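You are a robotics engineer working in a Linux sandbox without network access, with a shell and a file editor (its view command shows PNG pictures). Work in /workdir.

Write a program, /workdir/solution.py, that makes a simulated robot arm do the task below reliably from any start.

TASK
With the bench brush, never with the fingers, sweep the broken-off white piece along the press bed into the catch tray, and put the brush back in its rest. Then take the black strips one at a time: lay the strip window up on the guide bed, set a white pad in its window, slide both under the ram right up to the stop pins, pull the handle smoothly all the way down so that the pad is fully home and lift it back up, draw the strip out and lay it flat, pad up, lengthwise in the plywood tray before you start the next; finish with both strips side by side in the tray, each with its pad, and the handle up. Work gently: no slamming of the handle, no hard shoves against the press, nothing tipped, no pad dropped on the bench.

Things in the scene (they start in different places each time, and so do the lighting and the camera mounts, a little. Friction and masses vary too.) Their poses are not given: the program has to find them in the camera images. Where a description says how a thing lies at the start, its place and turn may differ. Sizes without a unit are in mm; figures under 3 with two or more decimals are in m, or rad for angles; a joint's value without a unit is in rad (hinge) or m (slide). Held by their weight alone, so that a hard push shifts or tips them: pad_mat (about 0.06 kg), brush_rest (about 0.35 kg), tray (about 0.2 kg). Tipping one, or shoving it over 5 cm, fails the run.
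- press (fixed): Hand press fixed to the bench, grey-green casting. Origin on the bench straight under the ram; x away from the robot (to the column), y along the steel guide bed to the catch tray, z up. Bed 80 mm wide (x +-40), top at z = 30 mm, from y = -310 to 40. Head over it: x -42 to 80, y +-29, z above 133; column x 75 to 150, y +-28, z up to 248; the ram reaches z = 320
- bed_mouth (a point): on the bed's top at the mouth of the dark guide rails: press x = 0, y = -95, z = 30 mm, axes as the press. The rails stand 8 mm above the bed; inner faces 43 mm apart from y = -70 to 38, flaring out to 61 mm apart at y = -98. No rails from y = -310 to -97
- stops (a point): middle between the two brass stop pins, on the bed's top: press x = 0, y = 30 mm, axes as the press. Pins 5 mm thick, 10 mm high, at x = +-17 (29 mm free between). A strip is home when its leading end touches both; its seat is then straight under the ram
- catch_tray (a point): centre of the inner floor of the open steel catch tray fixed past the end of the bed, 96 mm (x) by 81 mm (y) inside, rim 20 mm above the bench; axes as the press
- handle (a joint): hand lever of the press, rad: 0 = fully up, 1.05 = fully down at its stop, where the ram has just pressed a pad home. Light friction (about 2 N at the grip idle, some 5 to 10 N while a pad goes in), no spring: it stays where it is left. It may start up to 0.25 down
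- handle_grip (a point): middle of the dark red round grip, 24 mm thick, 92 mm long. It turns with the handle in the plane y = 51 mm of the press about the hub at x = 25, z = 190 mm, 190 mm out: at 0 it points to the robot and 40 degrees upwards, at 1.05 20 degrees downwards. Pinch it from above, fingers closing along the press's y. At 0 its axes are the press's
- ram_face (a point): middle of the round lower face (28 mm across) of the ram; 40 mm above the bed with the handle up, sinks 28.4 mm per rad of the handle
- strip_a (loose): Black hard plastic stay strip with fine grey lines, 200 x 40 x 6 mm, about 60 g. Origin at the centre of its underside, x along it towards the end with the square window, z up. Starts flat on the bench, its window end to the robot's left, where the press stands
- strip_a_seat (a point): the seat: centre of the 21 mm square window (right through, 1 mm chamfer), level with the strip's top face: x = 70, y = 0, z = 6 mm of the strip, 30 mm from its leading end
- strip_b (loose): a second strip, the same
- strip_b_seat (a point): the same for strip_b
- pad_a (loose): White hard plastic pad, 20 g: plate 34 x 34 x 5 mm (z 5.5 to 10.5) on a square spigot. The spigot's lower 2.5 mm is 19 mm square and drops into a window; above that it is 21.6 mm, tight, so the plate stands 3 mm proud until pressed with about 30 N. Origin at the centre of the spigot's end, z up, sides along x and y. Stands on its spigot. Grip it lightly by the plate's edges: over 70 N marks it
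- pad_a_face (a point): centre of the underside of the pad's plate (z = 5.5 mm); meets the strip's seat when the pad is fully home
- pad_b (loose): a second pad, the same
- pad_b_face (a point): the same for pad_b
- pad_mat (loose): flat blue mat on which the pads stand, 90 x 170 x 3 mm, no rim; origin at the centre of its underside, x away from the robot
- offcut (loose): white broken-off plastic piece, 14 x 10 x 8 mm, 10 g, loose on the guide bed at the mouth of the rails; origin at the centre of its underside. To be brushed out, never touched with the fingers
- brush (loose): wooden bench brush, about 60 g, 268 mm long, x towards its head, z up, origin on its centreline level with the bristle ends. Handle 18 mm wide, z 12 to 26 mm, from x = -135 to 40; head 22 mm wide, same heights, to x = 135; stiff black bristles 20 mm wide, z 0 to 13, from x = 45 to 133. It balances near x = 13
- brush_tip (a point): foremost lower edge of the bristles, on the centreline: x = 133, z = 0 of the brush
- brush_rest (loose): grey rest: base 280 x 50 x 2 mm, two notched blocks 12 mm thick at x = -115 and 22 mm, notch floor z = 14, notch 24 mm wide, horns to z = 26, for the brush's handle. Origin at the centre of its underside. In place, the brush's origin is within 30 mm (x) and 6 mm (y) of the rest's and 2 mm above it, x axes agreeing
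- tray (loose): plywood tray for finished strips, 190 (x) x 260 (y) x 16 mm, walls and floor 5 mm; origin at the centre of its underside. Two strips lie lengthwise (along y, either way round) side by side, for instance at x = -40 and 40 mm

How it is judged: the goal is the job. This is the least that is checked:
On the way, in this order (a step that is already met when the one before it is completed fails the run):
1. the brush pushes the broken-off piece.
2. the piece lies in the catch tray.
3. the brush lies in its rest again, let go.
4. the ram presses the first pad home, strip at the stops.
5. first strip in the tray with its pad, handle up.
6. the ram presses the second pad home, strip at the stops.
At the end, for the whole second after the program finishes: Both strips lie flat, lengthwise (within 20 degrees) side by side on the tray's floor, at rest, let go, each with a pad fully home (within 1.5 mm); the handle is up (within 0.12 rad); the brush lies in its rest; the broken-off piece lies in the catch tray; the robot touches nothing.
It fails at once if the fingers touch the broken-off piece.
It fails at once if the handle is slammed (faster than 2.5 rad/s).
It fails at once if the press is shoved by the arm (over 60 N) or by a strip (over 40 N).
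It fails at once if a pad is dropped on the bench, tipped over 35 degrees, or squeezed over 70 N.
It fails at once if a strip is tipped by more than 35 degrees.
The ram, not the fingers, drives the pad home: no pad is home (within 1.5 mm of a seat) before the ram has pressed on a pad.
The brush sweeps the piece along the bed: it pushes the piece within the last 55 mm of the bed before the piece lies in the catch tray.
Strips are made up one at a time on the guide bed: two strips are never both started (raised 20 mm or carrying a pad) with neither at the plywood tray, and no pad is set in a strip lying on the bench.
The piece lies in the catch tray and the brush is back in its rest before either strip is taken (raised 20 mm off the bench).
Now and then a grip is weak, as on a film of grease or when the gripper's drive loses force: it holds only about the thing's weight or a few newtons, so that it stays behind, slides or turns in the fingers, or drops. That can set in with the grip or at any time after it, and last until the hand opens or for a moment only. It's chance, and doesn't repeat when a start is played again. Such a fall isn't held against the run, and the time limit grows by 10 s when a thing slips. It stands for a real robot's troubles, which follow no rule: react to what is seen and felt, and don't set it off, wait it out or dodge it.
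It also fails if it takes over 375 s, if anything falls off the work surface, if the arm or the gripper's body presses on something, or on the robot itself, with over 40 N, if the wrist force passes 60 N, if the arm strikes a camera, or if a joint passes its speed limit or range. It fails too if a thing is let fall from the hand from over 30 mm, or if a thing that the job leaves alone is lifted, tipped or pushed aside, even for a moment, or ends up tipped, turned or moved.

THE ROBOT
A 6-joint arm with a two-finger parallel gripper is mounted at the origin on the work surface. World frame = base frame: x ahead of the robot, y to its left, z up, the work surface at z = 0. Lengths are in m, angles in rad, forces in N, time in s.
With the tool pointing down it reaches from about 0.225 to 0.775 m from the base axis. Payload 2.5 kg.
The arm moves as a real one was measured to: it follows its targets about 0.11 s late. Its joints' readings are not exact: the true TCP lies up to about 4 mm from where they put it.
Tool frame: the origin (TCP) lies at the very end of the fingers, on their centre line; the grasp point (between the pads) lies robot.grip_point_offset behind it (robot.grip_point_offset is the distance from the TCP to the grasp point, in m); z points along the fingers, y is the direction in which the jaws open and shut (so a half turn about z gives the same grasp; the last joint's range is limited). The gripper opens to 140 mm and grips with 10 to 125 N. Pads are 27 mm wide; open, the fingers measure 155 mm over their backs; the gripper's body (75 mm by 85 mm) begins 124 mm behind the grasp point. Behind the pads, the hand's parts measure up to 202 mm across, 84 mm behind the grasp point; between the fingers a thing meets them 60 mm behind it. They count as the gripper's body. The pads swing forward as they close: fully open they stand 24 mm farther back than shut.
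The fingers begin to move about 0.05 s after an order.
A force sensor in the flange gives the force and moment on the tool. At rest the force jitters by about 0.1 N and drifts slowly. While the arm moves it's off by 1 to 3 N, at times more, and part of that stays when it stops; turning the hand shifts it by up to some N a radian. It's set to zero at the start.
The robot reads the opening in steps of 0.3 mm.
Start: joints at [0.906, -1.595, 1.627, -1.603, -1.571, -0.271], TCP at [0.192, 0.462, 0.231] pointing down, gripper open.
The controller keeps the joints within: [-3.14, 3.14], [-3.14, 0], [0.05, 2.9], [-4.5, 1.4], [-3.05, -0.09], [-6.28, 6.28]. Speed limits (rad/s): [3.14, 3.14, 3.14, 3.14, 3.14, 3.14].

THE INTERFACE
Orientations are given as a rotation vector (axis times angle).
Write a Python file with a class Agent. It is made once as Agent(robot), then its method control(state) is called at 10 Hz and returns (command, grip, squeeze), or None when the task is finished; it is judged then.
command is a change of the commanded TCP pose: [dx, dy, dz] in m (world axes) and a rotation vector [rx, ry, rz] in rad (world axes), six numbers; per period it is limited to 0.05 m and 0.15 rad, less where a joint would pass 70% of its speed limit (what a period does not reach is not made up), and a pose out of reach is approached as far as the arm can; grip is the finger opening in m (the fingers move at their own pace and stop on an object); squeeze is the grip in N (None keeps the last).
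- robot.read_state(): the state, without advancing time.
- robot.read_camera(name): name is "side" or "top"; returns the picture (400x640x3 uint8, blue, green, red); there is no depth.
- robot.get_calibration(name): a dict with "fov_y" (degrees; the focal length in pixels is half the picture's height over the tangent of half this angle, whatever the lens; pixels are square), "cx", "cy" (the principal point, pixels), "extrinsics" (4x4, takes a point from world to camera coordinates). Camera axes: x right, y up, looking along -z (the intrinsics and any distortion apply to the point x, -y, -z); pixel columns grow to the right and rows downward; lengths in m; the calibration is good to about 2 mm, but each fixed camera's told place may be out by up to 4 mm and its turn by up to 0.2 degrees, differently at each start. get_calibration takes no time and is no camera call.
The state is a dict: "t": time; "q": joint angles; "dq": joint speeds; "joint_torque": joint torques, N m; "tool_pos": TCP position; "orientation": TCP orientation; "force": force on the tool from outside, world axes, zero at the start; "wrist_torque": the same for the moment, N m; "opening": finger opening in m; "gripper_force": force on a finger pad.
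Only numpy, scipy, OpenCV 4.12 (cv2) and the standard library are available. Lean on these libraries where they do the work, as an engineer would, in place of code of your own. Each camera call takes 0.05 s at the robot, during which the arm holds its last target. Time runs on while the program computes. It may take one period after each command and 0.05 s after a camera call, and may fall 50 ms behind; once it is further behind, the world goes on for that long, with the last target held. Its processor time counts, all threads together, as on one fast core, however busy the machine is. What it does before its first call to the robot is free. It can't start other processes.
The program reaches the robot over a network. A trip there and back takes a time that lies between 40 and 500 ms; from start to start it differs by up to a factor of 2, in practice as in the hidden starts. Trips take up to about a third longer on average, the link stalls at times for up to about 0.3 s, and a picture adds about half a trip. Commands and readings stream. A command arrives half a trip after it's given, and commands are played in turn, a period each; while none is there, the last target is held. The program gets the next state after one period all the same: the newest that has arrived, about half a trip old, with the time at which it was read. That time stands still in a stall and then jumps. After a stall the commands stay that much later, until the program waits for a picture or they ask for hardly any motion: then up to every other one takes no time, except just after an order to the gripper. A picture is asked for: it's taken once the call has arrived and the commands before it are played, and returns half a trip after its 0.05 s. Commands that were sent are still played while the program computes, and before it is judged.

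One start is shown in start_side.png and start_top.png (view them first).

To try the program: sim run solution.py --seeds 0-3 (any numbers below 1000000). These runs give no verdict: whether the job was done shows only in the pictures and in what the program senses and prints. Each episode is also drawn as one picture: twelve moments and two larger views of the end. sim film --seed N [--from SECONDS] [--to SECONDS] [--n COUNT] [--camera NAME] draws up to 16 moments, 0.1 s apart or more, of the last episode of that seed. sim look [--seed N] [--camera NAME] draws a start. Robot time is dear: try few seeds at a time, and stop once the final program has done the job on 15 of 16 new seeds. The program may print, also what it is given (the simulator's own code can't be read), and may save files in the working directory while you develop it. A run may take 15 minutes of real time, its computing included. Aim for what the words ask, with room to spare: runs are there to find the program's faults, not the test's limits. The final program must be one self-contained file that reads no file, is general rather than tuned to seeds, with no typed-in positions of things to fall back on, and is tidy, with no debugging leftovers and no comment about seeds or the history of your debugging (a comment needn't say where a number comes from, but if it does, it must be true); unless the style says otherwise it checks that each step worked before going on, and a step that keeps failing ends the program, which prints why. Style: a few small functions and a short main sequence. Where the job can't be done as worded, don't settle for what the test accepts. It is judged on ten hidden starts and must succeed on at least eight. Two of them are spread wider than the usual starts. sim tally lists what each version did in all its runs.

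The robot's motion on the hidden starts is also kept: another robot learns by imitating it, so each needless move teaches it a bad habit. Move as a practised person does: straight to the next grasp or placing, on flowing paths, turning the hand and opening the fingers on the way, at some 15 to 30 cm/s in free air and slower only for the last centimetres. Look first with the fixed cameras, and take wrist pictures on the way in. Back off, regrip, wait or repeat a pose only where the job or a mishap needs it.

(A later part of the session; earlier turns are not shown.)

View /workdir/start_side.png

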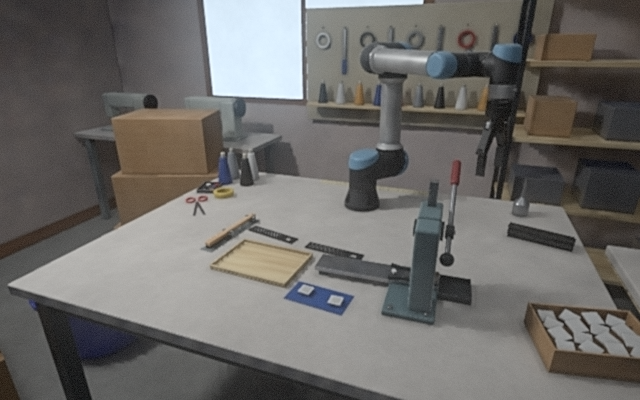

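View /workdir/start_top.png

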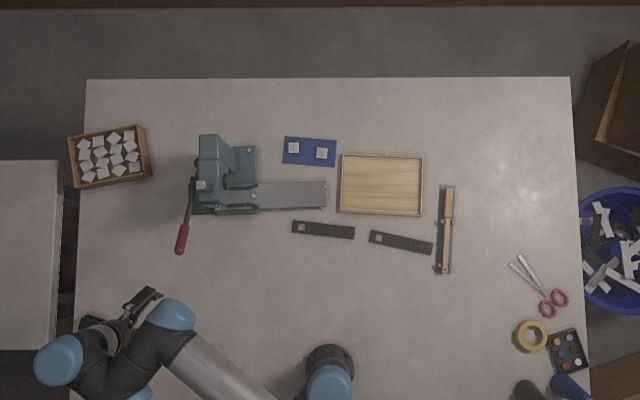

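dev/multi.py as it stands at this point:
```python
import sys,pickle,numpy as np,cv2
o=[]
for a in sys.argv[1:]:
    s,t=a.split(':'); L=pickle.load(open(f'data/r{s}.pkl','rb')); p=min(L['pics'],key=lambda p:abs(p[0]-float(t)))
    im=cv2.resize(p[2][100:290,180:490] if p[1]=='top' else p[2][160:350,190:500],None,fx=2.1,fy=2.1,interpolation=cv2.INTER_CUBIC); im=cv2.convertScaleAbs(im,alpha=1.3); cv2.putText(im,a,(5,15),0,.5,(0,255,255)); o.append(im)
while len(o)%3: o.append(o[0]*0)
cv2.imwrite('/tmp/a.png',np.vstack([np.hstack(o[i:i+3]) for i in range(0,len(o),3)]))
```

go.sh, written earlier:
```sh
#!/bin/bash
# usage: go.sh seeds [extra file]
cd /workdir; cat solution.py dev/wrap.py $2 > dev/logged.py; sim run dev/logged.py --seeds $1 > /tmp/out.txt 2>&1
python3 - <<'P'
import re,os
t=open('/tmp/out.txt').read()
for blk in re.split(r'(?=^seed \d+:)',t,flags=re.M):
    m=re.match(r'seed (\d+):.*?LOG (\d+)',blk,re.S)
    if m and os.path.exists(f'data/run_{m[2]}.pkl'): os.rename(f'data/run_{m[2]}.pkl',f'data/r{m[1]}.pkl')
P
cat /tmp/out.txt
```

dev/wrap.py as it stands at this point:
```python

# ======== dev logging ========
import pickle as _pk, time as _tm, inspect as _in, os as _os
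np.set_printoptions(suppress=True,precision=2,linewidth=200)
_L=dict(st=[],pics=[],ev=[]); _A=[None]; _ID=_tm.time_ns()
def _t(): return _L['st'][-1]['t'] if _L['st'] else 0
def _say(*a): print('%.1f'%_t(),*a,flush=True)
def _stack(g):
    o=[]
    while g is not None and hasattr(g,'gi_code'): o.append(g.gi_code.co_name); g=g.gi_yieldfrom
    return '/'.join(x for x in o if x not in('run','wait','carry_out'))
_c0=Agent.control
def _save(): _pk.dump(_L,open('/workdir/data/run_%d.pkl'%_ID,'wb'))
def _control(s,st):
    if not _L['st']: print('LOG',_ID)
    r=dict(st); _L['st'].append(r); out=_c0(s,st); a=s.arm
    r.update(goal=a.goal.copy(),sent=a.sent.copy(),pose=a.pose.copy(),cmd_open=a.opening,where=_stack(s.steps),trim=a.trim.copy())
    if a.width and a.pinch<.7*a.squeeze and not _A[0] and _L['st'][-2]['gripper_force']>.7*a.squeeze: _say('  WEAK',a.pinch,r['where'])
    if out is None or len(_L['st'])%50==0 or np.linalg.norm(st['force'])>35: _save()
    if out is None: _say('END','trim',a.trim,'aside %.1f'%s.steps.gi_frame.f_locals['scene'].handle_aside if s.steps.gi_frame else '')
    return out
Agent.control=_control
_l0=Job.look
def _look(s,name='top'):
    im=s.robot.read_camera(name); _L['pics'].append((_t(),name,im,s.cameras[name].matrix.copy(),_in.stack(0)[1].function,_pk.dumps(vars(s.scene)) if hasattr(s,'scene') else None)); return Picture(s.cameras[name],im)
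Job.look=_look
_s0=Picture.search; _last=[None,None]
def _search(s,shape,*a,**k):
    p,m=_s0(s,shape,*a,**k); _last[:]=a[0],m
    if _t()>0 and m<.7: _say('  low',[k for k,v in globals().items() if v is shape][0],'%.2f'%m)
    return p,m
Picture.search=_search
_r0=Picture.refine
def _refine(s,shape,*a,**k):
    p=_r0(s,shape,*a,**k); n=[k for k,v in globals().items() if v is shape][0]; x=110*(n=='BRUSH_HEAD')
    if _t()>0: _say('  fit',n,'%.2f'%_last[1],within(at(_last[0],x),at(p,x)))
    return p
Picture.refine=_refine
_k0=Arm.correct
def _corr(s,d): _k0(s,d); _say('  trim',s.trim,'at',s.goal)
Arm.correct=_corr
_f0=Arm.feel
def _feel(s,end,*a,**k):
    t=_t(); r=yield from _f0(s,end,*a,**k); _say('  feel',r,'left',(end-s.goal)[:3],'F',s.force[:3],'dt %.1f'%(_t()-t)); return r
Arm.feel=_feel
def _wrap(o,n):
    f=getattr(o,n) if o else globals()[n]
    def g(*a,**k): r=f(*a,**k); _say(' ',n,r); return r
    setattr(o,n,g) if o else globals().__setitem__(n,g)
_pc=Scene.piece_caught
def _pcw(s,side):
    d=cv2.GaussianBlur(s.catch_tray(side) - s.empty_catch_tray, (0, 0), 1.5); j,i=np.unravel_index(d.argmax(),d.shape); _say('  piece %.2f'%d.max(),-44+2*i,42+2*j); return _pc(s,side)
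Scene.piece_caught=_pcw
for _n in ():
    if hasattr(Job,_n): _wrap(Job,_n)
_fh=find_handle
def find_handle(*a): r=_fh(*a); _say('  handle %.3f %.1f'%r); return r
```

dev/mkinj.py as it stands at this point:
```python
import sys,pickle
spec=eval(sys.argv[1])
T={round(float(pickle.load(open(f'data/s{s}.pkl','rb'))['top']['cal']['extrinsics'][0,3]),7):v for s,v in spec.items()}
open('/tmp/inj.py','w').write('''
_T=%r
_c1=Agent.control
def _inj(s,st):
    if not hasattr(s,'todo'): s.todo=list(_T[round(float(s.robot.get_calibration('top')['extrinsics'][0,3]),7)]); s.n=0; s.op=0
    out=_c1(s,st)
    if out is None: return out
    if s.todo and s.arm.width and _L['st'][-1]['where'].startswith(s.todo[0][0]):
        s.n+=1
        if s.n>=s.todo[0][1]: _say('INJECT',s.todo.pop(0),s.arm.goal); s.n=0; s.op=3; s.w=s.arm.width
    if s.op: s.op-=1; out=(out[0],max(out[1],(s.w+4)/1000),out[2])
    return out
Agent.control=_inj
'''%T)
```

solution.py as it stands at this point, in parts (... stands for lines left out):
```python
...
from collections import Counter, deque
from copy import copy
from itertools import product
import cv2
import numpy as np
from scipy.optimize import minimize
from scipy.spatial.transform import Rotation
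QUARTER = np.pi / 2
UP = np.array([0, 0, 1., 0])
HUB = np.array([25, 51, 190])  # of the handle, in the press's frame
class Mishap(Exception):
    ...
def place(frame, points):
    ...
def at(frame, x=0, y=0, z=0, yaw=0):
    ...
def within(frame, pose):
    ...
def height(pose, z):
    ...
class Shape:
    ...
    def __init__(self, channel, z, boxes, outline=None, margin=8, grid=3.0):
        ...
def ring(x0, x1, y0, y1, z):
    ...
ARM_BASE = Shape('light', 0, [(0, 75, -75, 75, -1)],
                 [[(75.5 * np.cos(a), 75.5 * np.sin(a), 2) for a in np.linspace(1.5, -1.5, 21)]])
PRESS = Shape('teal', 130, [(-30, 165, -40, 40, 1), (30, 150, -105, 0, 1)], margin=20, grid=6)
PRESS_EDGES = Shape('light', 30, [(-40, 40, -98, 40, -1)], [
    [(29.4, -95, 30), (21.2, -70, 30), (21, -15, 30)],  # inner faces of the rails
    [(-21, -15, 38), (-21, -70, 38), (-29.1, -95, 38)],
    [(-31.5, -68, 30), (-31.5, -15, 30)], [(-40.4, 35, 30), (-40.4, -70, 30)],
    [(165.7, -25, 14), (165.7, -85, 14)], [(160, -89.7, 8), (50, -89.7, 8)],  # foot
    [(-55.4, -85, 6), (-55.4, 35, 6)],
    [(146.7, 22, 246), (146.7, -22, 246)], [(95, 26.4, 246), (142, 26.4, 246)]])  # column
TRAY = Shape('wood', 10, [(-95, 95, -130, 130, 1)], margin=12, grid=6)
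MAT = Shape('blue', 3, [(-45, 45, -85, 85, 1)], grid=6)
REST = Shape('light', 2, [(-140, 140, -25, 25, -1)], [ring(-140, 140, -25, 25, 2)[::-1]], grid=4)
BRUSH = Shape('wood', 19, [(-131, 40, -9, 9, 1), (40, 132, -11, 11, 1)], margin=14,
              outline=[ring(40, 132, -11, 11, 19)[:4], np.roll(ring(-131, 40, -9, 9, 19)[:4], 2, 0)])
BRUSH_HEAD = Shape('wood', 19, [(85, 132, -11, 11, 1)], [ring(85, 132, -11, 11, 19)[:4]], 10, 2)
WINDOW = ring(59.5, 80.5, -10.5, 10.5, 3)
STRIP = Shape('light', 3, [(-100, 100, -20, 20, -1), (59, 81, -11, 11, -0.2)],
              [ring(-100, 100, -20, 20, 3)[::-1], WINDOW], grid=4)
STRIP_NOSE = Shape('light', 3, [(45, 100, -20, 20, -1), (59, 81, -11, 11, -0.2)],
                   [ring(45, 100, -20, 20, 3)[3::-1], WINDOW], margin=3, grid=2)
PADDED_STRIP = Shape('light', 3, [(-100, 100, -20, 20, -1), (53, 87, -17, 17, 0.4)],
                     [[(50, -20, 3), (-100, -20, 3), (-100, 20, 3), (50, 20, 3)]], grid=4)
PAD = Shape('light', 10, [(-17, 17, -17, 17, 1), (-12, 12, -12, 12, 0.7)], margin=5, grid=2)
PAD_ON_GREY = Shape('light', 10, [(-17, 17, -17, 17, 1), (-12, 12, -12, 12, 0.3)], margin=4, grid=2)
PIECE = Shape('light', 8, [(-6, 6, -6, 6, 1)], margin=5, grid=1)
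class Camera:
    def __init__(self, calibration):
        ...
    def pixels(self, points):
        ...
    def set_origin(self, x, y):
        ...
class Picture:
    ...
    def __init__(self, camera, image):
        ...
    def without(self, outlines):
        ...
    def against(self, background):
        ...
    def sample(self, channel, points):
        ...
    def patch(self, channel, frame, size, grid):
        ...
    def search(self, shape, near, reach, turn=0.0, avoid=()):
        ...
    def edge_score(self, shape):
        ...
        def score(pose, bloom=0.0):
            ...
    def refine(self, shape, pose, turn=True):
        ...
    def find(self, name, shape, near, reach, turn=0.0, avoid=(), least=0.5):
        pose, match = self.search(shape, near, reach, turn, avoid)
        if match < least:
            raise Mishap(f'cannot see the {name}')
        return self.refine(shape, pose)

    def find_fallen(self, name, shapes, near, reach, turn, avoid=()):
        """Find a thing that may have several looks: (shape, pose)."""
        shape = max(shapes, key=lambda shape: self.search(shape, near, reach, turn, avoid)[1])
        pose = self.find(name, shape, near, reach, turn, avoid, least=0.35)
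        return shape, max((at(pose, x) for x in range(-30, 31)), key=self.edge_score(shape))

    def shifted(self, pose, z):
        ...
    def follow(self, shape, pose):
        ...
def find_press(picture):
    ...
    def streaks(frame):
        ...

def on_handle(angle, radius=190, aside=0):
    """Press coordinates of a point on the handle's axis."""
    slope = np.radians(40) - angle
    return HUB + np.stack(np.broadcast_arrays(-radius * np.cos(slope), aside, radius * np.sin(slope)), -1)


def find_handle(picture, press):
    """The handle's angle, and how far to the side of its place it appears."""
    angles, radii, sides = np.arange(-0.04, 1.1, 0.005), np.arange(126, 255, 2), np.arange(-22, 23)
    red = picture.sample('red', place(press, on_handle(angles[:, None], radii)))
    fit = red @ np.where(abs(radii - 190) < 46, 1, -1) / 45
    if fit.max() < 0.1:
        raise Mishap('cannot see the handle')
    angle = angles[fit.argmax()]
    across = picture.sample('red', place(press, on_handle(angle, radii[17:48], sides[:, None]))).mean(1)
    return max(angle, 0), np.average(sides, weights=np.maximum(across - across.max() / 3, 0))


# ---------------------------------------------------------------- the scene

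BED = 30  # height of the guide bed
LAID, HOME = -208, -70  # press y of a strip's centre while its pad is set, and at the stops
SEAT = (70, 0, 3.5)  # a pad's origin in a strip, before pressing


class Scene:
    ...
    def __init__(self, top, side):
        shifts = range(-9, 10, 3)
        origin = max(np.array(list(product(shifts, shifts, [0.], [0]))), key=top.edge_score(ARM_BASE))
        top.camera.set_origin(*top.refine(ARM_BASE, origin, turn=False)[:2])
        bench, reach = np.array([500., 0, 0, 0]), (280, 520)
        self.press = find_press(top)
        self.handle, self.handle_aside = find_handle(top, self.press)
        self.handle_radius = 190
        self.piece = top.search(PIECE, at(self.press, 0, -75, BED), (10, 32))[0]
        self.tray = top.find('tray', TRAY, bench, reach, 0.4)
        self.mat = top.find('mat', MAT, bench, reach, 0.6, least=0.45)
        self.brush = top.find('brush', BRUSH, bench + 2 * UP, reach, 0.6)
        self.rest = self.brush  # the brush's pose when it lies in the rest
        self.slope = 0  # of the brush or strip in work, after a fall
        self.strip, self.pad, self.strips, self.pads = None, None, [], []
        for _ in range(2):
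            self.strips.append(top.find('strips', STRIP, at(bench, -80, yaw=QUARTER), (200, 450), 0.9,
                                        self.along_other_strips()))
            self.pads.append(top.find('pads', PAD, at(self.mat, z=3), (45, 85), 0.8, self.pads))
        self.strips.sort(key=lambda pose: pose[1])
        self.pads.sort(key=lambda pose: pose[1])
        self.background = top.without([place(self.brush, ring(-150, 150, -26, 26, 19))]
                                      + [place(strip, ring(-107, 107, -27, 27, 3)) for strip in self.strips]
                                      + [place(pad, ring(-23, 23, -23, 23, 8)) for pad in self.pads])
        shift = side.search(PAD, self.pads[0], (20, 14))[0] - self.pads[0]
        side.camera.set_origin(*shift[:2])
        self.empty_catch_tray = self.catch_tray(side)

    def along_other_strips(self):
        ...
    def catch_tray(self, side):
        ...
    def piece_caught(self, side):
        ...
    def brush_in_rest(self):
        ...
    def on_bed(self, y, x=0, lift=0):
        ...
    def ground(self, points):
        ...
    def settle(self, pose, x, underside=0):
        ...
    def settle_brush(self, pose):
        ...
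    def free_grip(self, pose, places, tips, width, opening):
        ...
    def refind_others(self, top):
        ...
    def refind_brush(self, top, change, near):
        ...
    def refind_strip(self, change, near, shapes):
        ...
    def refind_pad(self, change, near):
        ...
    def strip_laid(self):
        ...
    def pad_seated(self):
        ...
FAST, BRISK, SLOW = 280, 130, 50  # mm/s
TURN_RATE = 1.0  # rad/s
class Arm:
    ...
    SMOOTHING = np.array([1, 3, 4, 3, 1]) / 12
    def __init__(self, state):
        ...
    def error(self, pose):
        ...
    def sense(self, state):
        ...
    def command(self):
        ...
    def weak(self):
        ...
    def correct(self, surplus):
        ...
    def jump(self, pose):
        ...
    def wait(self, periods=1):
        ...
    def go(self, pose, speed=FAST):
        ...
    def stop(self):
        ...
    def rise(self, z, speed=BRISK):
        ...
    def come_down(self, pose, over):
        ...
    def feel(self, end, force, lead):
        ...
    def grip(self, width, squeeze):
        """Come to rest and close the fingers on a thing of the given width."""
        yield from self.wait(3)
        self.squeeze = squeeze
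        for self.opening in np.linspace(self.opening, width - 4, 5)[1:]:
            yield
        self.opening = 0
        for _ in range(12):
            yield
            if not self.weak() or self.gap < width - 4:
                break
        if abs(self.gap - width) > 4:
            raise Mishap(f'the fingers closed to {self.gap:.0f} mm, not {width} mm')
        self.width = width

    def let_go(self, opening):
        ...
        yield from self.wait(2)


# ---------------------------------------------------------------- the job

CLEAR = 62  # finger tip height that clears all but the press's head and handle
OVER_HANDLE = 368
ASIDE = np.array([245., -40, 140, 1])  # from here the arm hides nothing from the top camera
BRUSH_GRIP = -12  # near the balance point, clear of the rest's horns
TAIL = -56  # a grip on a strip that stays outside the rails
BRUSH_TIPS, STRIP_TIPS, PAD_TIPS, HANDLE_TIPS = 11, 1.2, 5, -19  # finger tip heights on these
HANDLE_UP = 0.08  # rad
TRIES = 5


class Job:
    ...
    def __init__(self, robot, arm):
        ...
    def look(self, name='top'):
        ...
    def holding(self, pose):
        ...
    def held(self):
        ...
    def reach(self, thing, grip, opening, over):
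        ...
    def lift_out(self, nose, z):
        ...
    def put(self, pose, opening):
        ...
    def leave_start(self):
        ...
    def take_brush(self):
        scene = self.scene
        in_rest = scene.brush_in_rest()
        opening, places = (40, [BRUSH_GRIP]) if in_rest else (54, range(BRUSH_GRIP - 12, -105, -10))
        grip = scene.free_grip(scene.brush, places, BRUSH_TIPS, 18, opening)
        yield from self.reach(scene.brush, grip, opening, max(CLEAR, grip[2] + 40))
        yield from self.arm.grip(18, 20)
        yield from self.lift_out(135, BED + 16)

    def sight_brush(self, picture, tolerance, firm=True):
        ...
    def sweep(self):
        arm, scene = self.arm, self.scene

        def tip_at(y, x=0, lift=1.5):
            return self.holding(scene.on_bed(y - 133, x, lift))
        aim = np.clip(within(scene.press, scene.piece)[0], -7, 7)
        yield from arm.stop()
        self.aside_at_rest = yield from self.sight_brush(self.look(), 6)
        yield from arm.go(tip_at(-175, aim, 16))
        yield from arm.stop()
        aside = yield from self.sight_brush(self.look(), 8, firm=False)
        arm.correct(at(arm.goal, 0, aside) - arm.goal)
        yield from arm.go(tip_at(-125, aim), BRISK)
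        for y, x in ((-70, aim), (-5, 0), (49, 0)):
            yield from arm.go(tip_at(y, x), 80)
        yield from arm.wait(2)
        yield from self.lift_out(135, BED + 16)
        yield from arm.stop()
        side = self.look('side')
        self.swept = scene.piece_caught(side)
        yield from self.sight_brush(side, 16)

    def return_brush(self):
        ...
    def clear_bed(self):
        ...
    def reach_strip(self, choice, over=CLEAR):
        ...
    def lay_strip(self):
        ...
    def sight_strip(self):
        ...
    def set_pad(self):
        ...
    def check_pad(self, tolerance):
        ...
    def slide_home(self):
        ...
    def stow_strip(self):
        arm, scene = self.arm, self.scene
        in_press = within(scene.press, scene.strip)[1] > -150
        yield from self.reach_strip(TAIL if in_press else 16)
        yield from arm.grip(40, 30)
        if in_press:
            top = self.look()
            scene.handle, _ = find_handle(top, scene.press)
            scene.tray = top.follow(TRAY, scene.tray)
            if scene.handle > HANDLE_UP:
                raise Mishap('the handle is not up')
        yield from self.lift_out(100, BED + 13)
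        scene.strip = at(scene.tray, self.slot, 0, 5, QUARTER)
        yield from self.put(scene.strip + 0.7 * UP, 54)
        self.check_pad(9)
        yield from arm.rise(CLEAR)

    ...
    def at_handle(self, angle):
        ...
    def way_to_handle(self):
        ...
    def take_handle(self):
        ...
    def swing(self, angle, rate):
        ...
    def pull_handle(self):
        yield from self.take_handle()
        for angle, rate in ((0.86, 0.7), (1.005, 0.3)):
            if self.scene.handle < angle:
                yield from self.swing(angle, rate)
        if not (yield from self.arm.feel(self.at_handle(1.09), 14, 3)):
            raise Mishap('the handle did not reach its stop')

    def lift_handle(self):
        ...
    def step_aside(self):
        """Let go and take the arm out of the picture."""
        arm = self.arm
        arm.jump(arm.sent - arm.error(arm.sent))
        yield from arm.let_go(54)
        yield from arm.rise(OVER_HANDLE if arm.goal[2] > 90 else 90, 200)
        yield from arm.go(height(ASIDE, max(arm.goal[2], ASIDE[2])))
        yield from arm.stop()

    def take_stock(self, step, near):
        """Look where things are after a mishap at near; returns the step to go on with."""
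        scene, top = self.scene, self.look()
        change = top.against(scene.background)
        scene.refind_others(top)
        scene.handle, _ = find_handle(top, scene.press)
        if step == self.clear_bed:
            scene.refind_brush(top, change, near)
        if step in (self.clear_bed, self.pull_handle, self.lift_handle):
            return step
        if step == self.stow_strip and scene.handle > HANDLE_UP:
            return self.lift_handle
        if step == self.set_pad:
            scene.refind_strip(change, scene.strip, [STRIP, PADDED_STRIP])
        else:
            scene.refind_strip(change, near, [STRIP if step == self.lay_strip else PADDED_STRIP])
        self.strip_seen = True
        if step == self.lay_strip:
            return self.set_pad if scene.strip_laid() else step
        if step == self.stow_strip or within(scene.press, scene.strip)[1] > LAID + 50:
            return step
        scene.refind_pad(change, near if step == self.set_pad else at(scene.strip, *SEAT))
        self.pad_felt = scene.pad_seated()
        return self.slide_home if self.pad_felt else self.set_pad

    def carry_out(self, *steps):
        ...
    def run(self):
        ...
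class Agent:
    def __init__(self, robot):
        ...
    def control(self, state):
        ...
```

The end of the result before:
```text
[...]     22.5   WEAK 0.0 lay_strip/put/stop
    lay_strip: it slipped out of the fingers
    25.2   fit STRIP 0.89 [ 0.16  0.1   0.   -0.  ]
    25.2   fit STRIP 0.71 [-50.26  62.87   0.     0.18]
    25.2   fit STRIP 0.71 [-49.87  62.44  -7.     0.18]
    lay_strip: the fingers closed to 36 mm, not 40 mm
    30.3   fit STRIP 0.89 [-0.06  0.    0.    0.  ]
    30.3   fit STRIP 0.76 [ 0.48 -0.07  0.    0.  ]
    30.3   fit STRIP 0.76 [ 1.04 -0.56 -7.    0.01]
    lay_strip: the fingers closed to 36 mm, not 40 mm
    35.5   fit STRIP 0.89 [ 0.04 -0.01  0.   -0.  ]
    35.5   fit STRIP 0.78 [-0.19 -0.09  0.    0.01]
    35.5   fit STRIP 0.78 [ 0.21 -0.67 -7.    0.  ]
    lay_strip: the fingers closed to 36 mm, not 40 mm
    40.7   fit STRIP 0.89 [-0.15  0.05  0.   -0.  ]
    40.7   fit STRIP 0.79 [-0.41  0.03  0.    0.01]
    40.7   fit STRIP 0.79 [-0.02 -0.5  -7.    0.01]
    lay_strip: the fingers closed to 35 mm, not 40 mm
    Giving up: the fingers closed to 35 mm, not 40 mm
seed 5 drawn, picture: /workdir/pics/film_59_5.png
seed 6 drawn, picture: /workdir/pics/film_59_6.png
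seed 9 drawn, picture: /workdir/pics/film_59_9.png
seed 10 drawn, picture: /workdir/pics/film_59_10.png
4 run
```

```bash
cd /workdir; python3 - <<'E'
w=open('dev/wrap.py').read()
w=w.replace("def _save(): _pk.dump(_L,open('/workdir/data/run_%d.pkl'%_ID,'wb'))","""_n_pic=[0]
def _save():
    for i in range(_n_pic[0],len(_L['pics'])): _pk.dump(_L['pics'][i],open('/workdir/data/pic_%d_%03d.pkl'%(_ID,i),'wb'))
    _n_pic[0]=len(_L['pics']); _pk.dump(dict(st=_L['st']),open('/workdir/data/run_%d.pkl'%_ID,'wb'))""")
w=w.replace("_pk.dumps(vars(s.scene))","_pk.dumps({k:v for k,v in vars(s.scene).items() if k!='background'})")
open('dev/wrap.py','w').write(w)
g=open('dev/go.sh').read()
g=g.replace("import re,os","import re,os,glob,pickle").replace("os.rename(f'data/run_{m[2]}.pkl',f'data/r{m[1]}.pkl')","""
        L=pickle.load(open(f'data/run_{m[2]}.pkl','rb')); F=sorted(glob.glob(f'data/pic_{m[2]}_*')); L['pics']=[pickle.load(open(f,'rb')) for f in F]
        pickle.dump(L,open(f'data/r{m[1]}.pkl','wb')); [os.remove(f) for f in F+[f'data/run_{m[2]}.pkl']]""")
open('dev/go.sh','w').write(g)
E
sim film --seed 9 --from 32.5 --to 35.6 --n 4 --camera top; sim film --seed 10 --from 22.2 --to 25 --n 4 --camera side; python3 dev/multi.py 10:25.2 10:40.7
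```

```text
picture: /workdir/pics/part_1_9.png
picture: /workdir/pics/part_2_10.png
```

View /workdir/pics/part_1_9.png

View /workdir/pics/part_2_10.png

View /tmp/a.png

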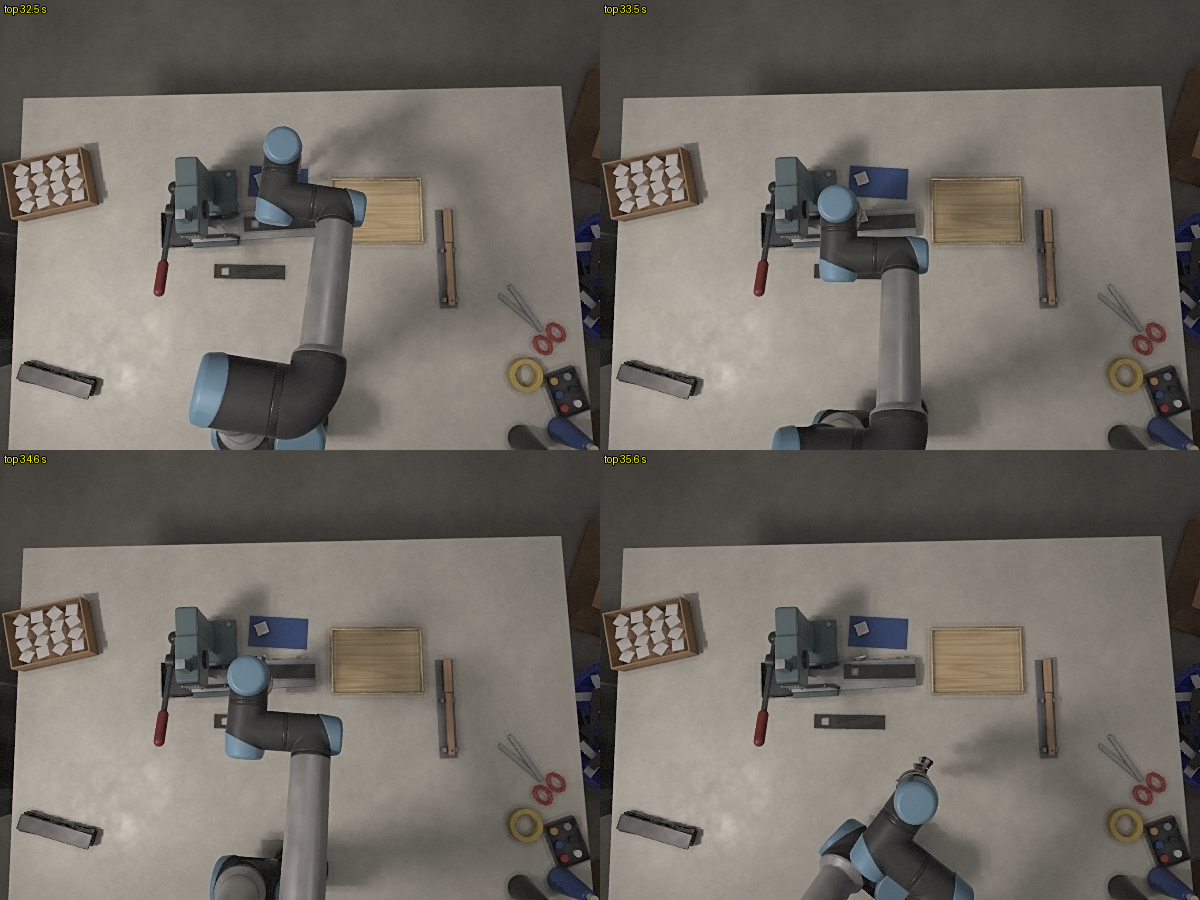

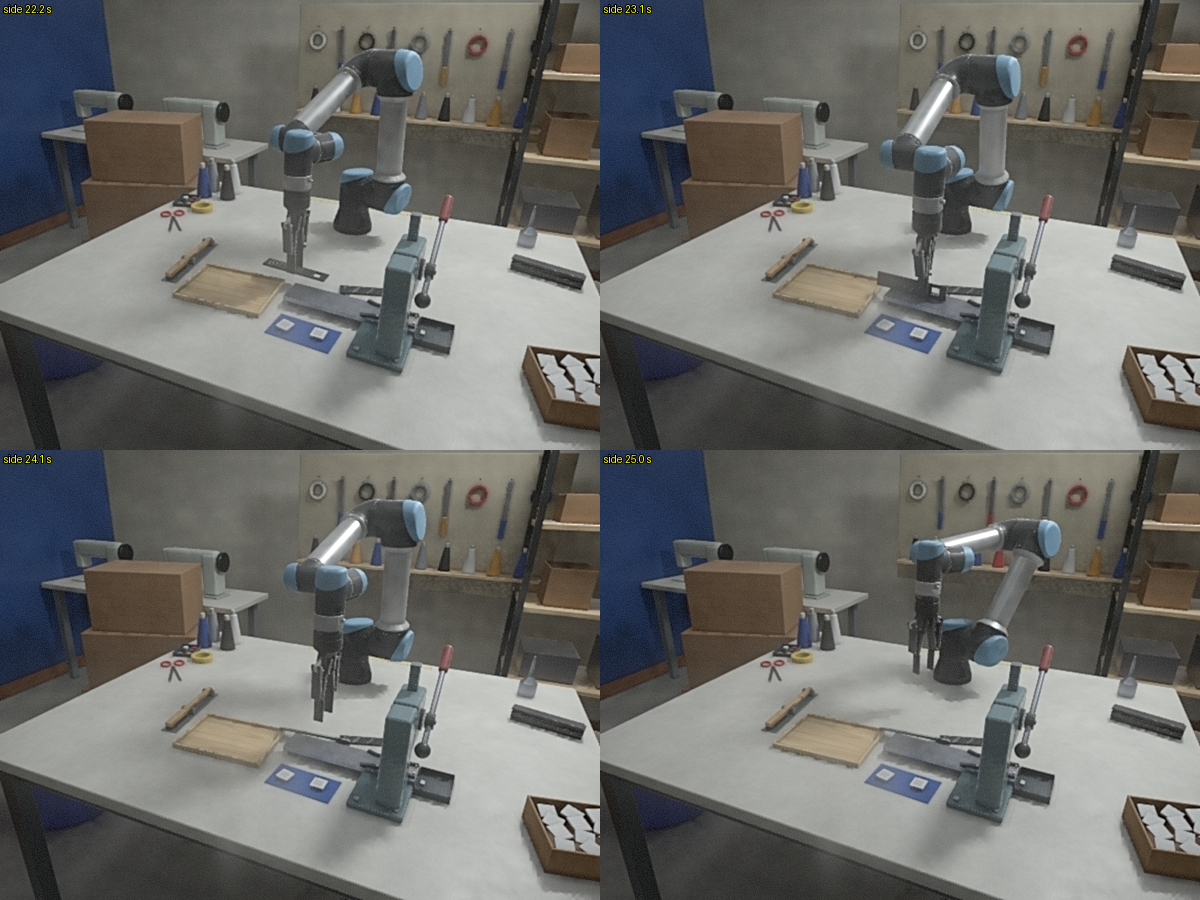

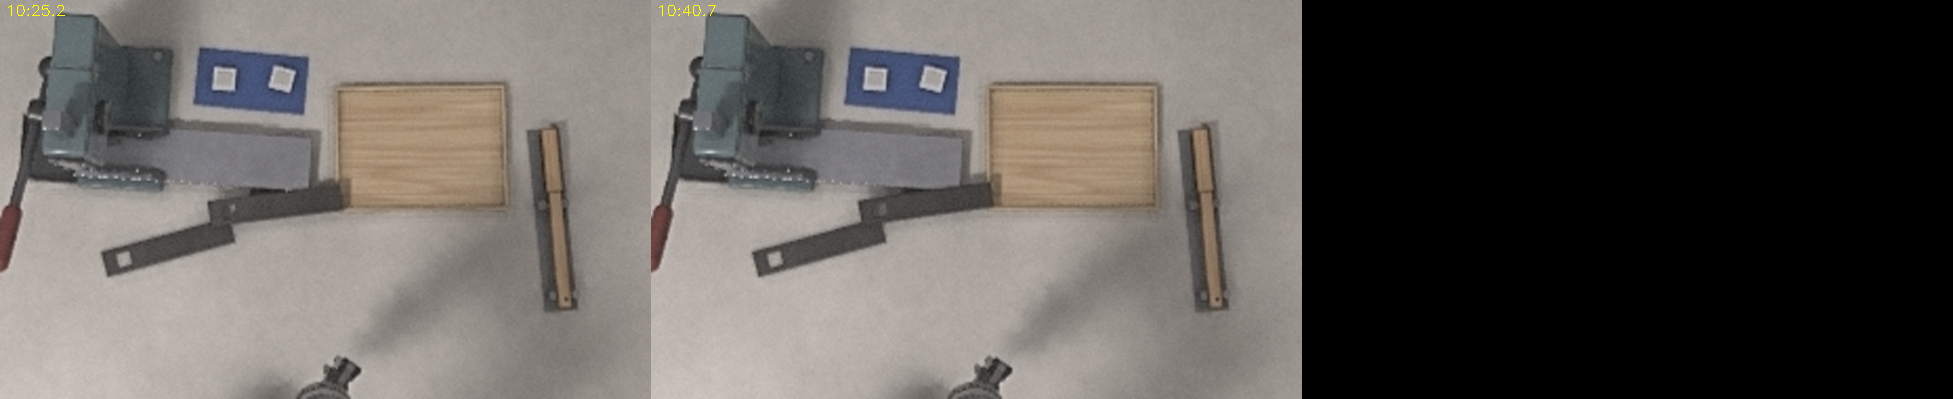

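```bash
cd /workdir; cp solution.py /tmp/old_solution.py; python3 - <<'E'
s=open('solution.py').read()
def rep(a,b):
    global s
    assert a in s,a
    s=s.replace(a,b)
a=s.index("def find_handle");b=s.index("# ---------------------------------------------------------------- the scene")
s=s[:a]+'''def find_handle(picture, press, aside=0):
    """The handle's angle, and how far to the side of its plane the red grip appears."""
    angles, radii, sides = np.arange(-0.04, 1.1, 0.005), np.arange(126, 255, 2), np.arange(-28, 29, 2)
    red = picture.sample('red', place(press, on_handle(angles[:, None], radii, aside)))
    fit = red @ np.where(abs(radii - 190) < 46, 1, -1) / 45
    if fit.max() < 0.1:
        raise Mishap('cannot see the handle')
    around = place(press, on_handle(angles[fit.argmax()], radii, aside + sides[:, None]))
    red = picture.sample('red', around)
    centre = picture.camera.pixels(np.average(around, (0, 1), np.clip(red / red.max() - 0.35, 0, 0.3)))

    def miss(points):
        return np.linalg.norm(picture.camera.pixels(place(press, points)) - centre, axis=1)
    angle, sides = angles[miss(on_handle(angles, aside=aside)).argmin()], np.arange(-8, 8, 0.2)
    return max(angle, 0), sides[miss(on_handle(angle, aside=sides)).argmin()]


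'''+s[b:]
rep("scene.handle, _ = find_handle(top, scene.press)","scene.handle, _ = find_handle(top, scene.press, scene.handle_aside)")
rep("turn, avoid, least=0.35)","turn, avoid)")
rep("""        if abs(self.gap - width) > 4:""","""        if not 0.8 * width < self.gap < width + 4:""")
rep("        self.width = width\n","        self.width = self.gap\n")
rep("""            if not self.weak() or self.gap < width - 4:""","""            if not self.weak() or self.gap < 0.8 * width:""")
rep("ASIDE = np.array([245., -40, 140, 1])","ASIDE = (250, -40, 140)")
rep("arm.go(height(ASIDE, max(arm.goal[2], ASIDE[2])))","arm.go(np.array([*ASIDE[:2], max(ASIDE[2], arm.goal[2]), arm.goal[3]]))")
rep("BRUSH_GRIP = -12 ","BRUSH_GRIP = -15 ");rep("range(BRUSH_GRIP - 12, -105, -10)","range(BRUSH_GRIP - 10, -105, -10)")
rep("        yield from arm.go(tip_at(-175, aim, 16))\n","        yield from arm.go(tip_at(min(-175, 170 - scene.press[1]), aim, 16))  # the wrist hides it further on\n")
rep("self.at_handle(1.09)","self.at_handle(1.11)");rep("(280, 520)","(280, 600)")
open('solution.py','w').write(s)
E
python3 - <<'E'
import sys,pickle,time; sys.path[:0]=['.','/tmp']
import solution as S, old_solution as O, numpy as np
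R=[]
for s in range(24):
    d=pickle.load(open(f'data/s{s}.pkl','rb')); top,side=[S.Picture(S.Camera(d[n]['cal']),d[n]['im'][0]) for n in('top','side')]
    sc=S.Scene(top,side); a=O.find_handle(top,sc.press); R.append((sc.handle-a[0],sc.handle_aside-a[1],S.find_handle(top,sc.press,sc.handle_aside)[0]-a[0]))
R=np.array(R); print(R.mean(0),R.std(0),abs(R).max(0))
E
python3 dev/mkinj.py "{6:[('lift_handle/swing',8),('pull_handle/swing',12)],11:[('lift_handle/swing',5),('stow_strip/put',10)],12:[('clear_bed/sweep',48),('stow_strip/lift_out',5)]}"; cat >> /tmp/inj.py <<'E'
_run=Job.run
def _run2(s):
    yield from _run(s)
    a=s.arm; a.opening=0; out=[]
    for st in s.scene.strips:
        for x,z in((70,11),(20,6)):
            yield from a.come_down(at(st,x,0,z+5.5),45); yield from a.feel(at(st,x,0,z-3),3,.8); out.append(a.goal[2]); yield from a.rise(45)
    print('PAD TOP OVER STRIP TOP',out[0]-out[1],out[2]-out[3],out)
Job.run=_run2
E
dev/go.sh 6,11,12 /tmp/inj.py | grep -v -e trim -e 'fit TRAY' -e low -e 'fit STRIP 0.9' -e 'fit PAD 0.9'
```

```text
[-0.00416667 -0.15307353  0.00166667] [0.01681187 1.13484645 0.01795055] [0.045      3.28362886 0.06      ]
seed 6: ran (97.48 s, 0.66 s of it while the program computed)
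  peaks (forces smoothed over 0.04 s; joint_speed as a share of its limit): {'wrist_N': 27.76, 'joint_speed': 0.37}
  printed:
    LOG 1799217174537685074
    0.0   handle 0.215 2.8
    6.9   fit BRUSH_HEAD 0.80 [-1.32  2.67  0.    0.  ]
    9.3   fit BRUSH_HEAD 0.79 [-0.58 -0.25  0.    0.  ]
    11.8   WEAK 6.061847358942032 _run2/clear_bed/sweep/go
    13.7   piece 0.53 -8 44
    13.7   fit BRUSH_HEAD 0.62 [-4.61 -6.92  0.    0.  ]
    25.1   fit STRIP_NOSE 0.72 [0.87 0.08 0.   0.  ]
    28.2   feel True left [ 0.    0.   -0.96] F [-3.43  0.08  5.1 ] dt 1.5
    33.1   feel True left [0.05 5.61 0.  ] F [-1.96 -7.72  2.19] dt 1.4
    40.0   feel True left [  4.79  -0.04 -12.76] F [ -8.39 -11.77  17.88] dt 1.4
    45.8   handle 0.040 3.4
    59.2   feel True left [ 0.    0.   -0.88] F [-4.08  0.81  6.26] dt 1.5
    64.0   feel True left [0.05 5.62 0.  ] F [ -2.62 -10.47   1.45] dt 1.3
    71.3   feel True left [ 3.54 -0.03 -9.43] F [-13.74  -4.82  17.71] dt 1.8
    77.1   handle 0.030 3.8
    84.8   feel True left [ 0.    0.   -4.47] F [-2.39  1.14  3.98] dt 2.3
    88.2   feel True left [ 0.    0.   -3.82] F [-3.71  1.39  4.38] dt 2.6
    92.0   feel True left [ 0.    0.   -3.77] F [-3.74  1.23  6.79] dt 2.7
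    95.7   feel True left [ 0.   0.  -3.8] F [-2.73  1.11  3.84] dt 2.9
    PAD TOP OVER STRIP TOP 5.651460439382246 4.974748435333563 [np.float64(17.469716583171795), np.float64(11.818256143789549), np.float64(16.77284094222964), np.float64(11.798092506896076)]
seed 11: ran (99.32 s, 0.67 s of it while the program computed)
  peaks (forces smoothed over 0.04 s; joint_speed as a share of its limit): {'wrist_N': 27.36, 'joint_speed': 0.37}
  printed:
    LOG 1799217174462924239
    0.0   handle 0.040 1.6
    6.8   fit BRUSH_HEAD 0.79 [-3.37  2.56  0.    0.  ]
    9.4   fit BRUSH_HEAD 0.80 [-3.09 -0.83  0.    0.  ]
    13.9   piece 0.30 -8 50
    13.9   fit BRUSH_HEAD 0.73 [-2.39 -4.77  0.    0.  ]
    25.7   fit STRIP_NOSE 0.83 [1.05 1.06 0.   0.  ]
    28.9   feel True left [ 0.    0.   -0.96] F [-1.38 -0.32  5.7 ] dt 1.5
    33.7   feel True left [0.25 5.39 0.  ] F [-0.17 -8.05  2.68] dt 1.3
    40.5   feel True left [  5.11  -0.24 -13.63] F [-8.7  -6.65 17.36] dt 1.3
    46.3   handle 0.025 1.2
    57.5   fit STRIP_NOSE 0.79 [ 0.02 -0.17  0.    0.  ]
    60.6   feel True left [ 0.    0.   -0.97] F [-1.    0.06  4.42] dt 1.5
    65.7   feel True left [0.24 5.12 0.  ] F [ -1.48 -11.75   4.19] dt 1.6
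    72.7   feel True left [  5.16  -0.24 -13.74] F [-8.   -4.88 17.57] dt 1.4
    78.6   handle 0.025 1.2
    86.6   feel True left [ 0.    0.   -4.42] F [-1.13  0.72  4.51] dt 2.5
    90.2   feel True left [ 0.    0.   -3.81] F [-1.76  0.41  5.05] dt 2.8
    93.9   feel True left [ 0.    0.   -4.16] F [-1.81  0.69  5.97] dt 2.6
    97.5   feel True left [ 0.    0.   -3.77] F [-1.5  -0.14  6.01] dt 2.8
    PAD TOP OVER STRIP TOP 5.607605483463608 5.3975413301350486 [np.float64(17.41723792683283), np.float64(11.809632443369221), np.float64(17.163235359588995), np.float64(11.765694029453947)]
seed 12: ran (65.81 s, 0.75 s of it while the program computed)
  peaks (forces smoothed over 0.04 s; joint_speed as a share of its limit): {'wrist_N': 5.71, 'joint_speed': 0.32}
  printed:
    LOG 1799217174460126749
    0.0   handle 0.080 1.0
    6.9   fit BRUSH_HEAD 0.80 [-1.13  0.68  0.    0.  ]
    9.3   fit BRUSH_HEAD 0.81 [1.38 2.13 0.   0.  ]
    13.8   piece 0.54 -10 48
    13.8   fit BRUSH_HEAD 0.69 [-1.05 -6.41  0.    0.  ]
    20.6   WEAK 2.7550171315670013 _run2/lay_strip/lift_out/rise/go
    lay_strip: it slipped out of the fingers
    22.8   handle 0.080 1.2
    30.8   fit STRIP_NOSE 0.86 [-0.55 -0.44  0.    0.  ]
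    31.2   WEAK 5.926225036382675 _run2/set_pad/rise/go
    34.5   feel False left [0. 0. 0.] F [-1.13 -0.41  0.54] dt 1.9
    36.7   fit PAD 0.84 [-0.72 -0.2   0.   -0.06]
    40.9   feel False left [0. 0. 0.] F [-0.58 -0.94 -0.03] dt 2.3
    slide_home: the strip is not at the stops
    43.3   handle 0.080 1.2
    43.3   fit PADDED_STRIP 0.83 [-1.88 -2.69  0.   -0.01]
    43.3   fit PADDED_STRIP 0.83 [-3.41 -0.71 15.   -0.01]
    slide_home: cannot see the pad on the strip
    49.1   handle 0.080 1.2
    49.1   fit PADDED_STRIP 0.83 [ 1.98 -2.18  0.    0.  ]
    49.1   fit PADDED_STRIP 0.83 [ 0.29 -0.19 15.    0.  ]
    slide_home: cannot see the pad on the strip
    55.1   handle 0.080 1.2
    55.1   fit PADDED_STRIP 0.83 [ 1.84 -1.95  0.    0.01]
    55.1   fit PADDED_STRIP 0.83 [ 0.05 -0.03 15.    0.  ]
    slide_home: cannot see the pad on the strip
    60.9   handle 0.080 1.2
    60.9   fit PADDED_STRIP 0.82 [ 1.78 -2.03  0.    0.  ]
    60.9   fit PADDED_STRIP 0.82 [-0.47 -0.   15.    0.  ]
    slide_home: cannot see the pad on the strip
    Giving up: cannot see the pad on the strip
seed 6 drawn, picture: /workdir/pics/film_62_6.png
seed 11 drawn, picture: /workdir/pics/film_62_11.png
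seed 12 drawn, picture: /workdir/pics/film_62_12.png
3 run
```

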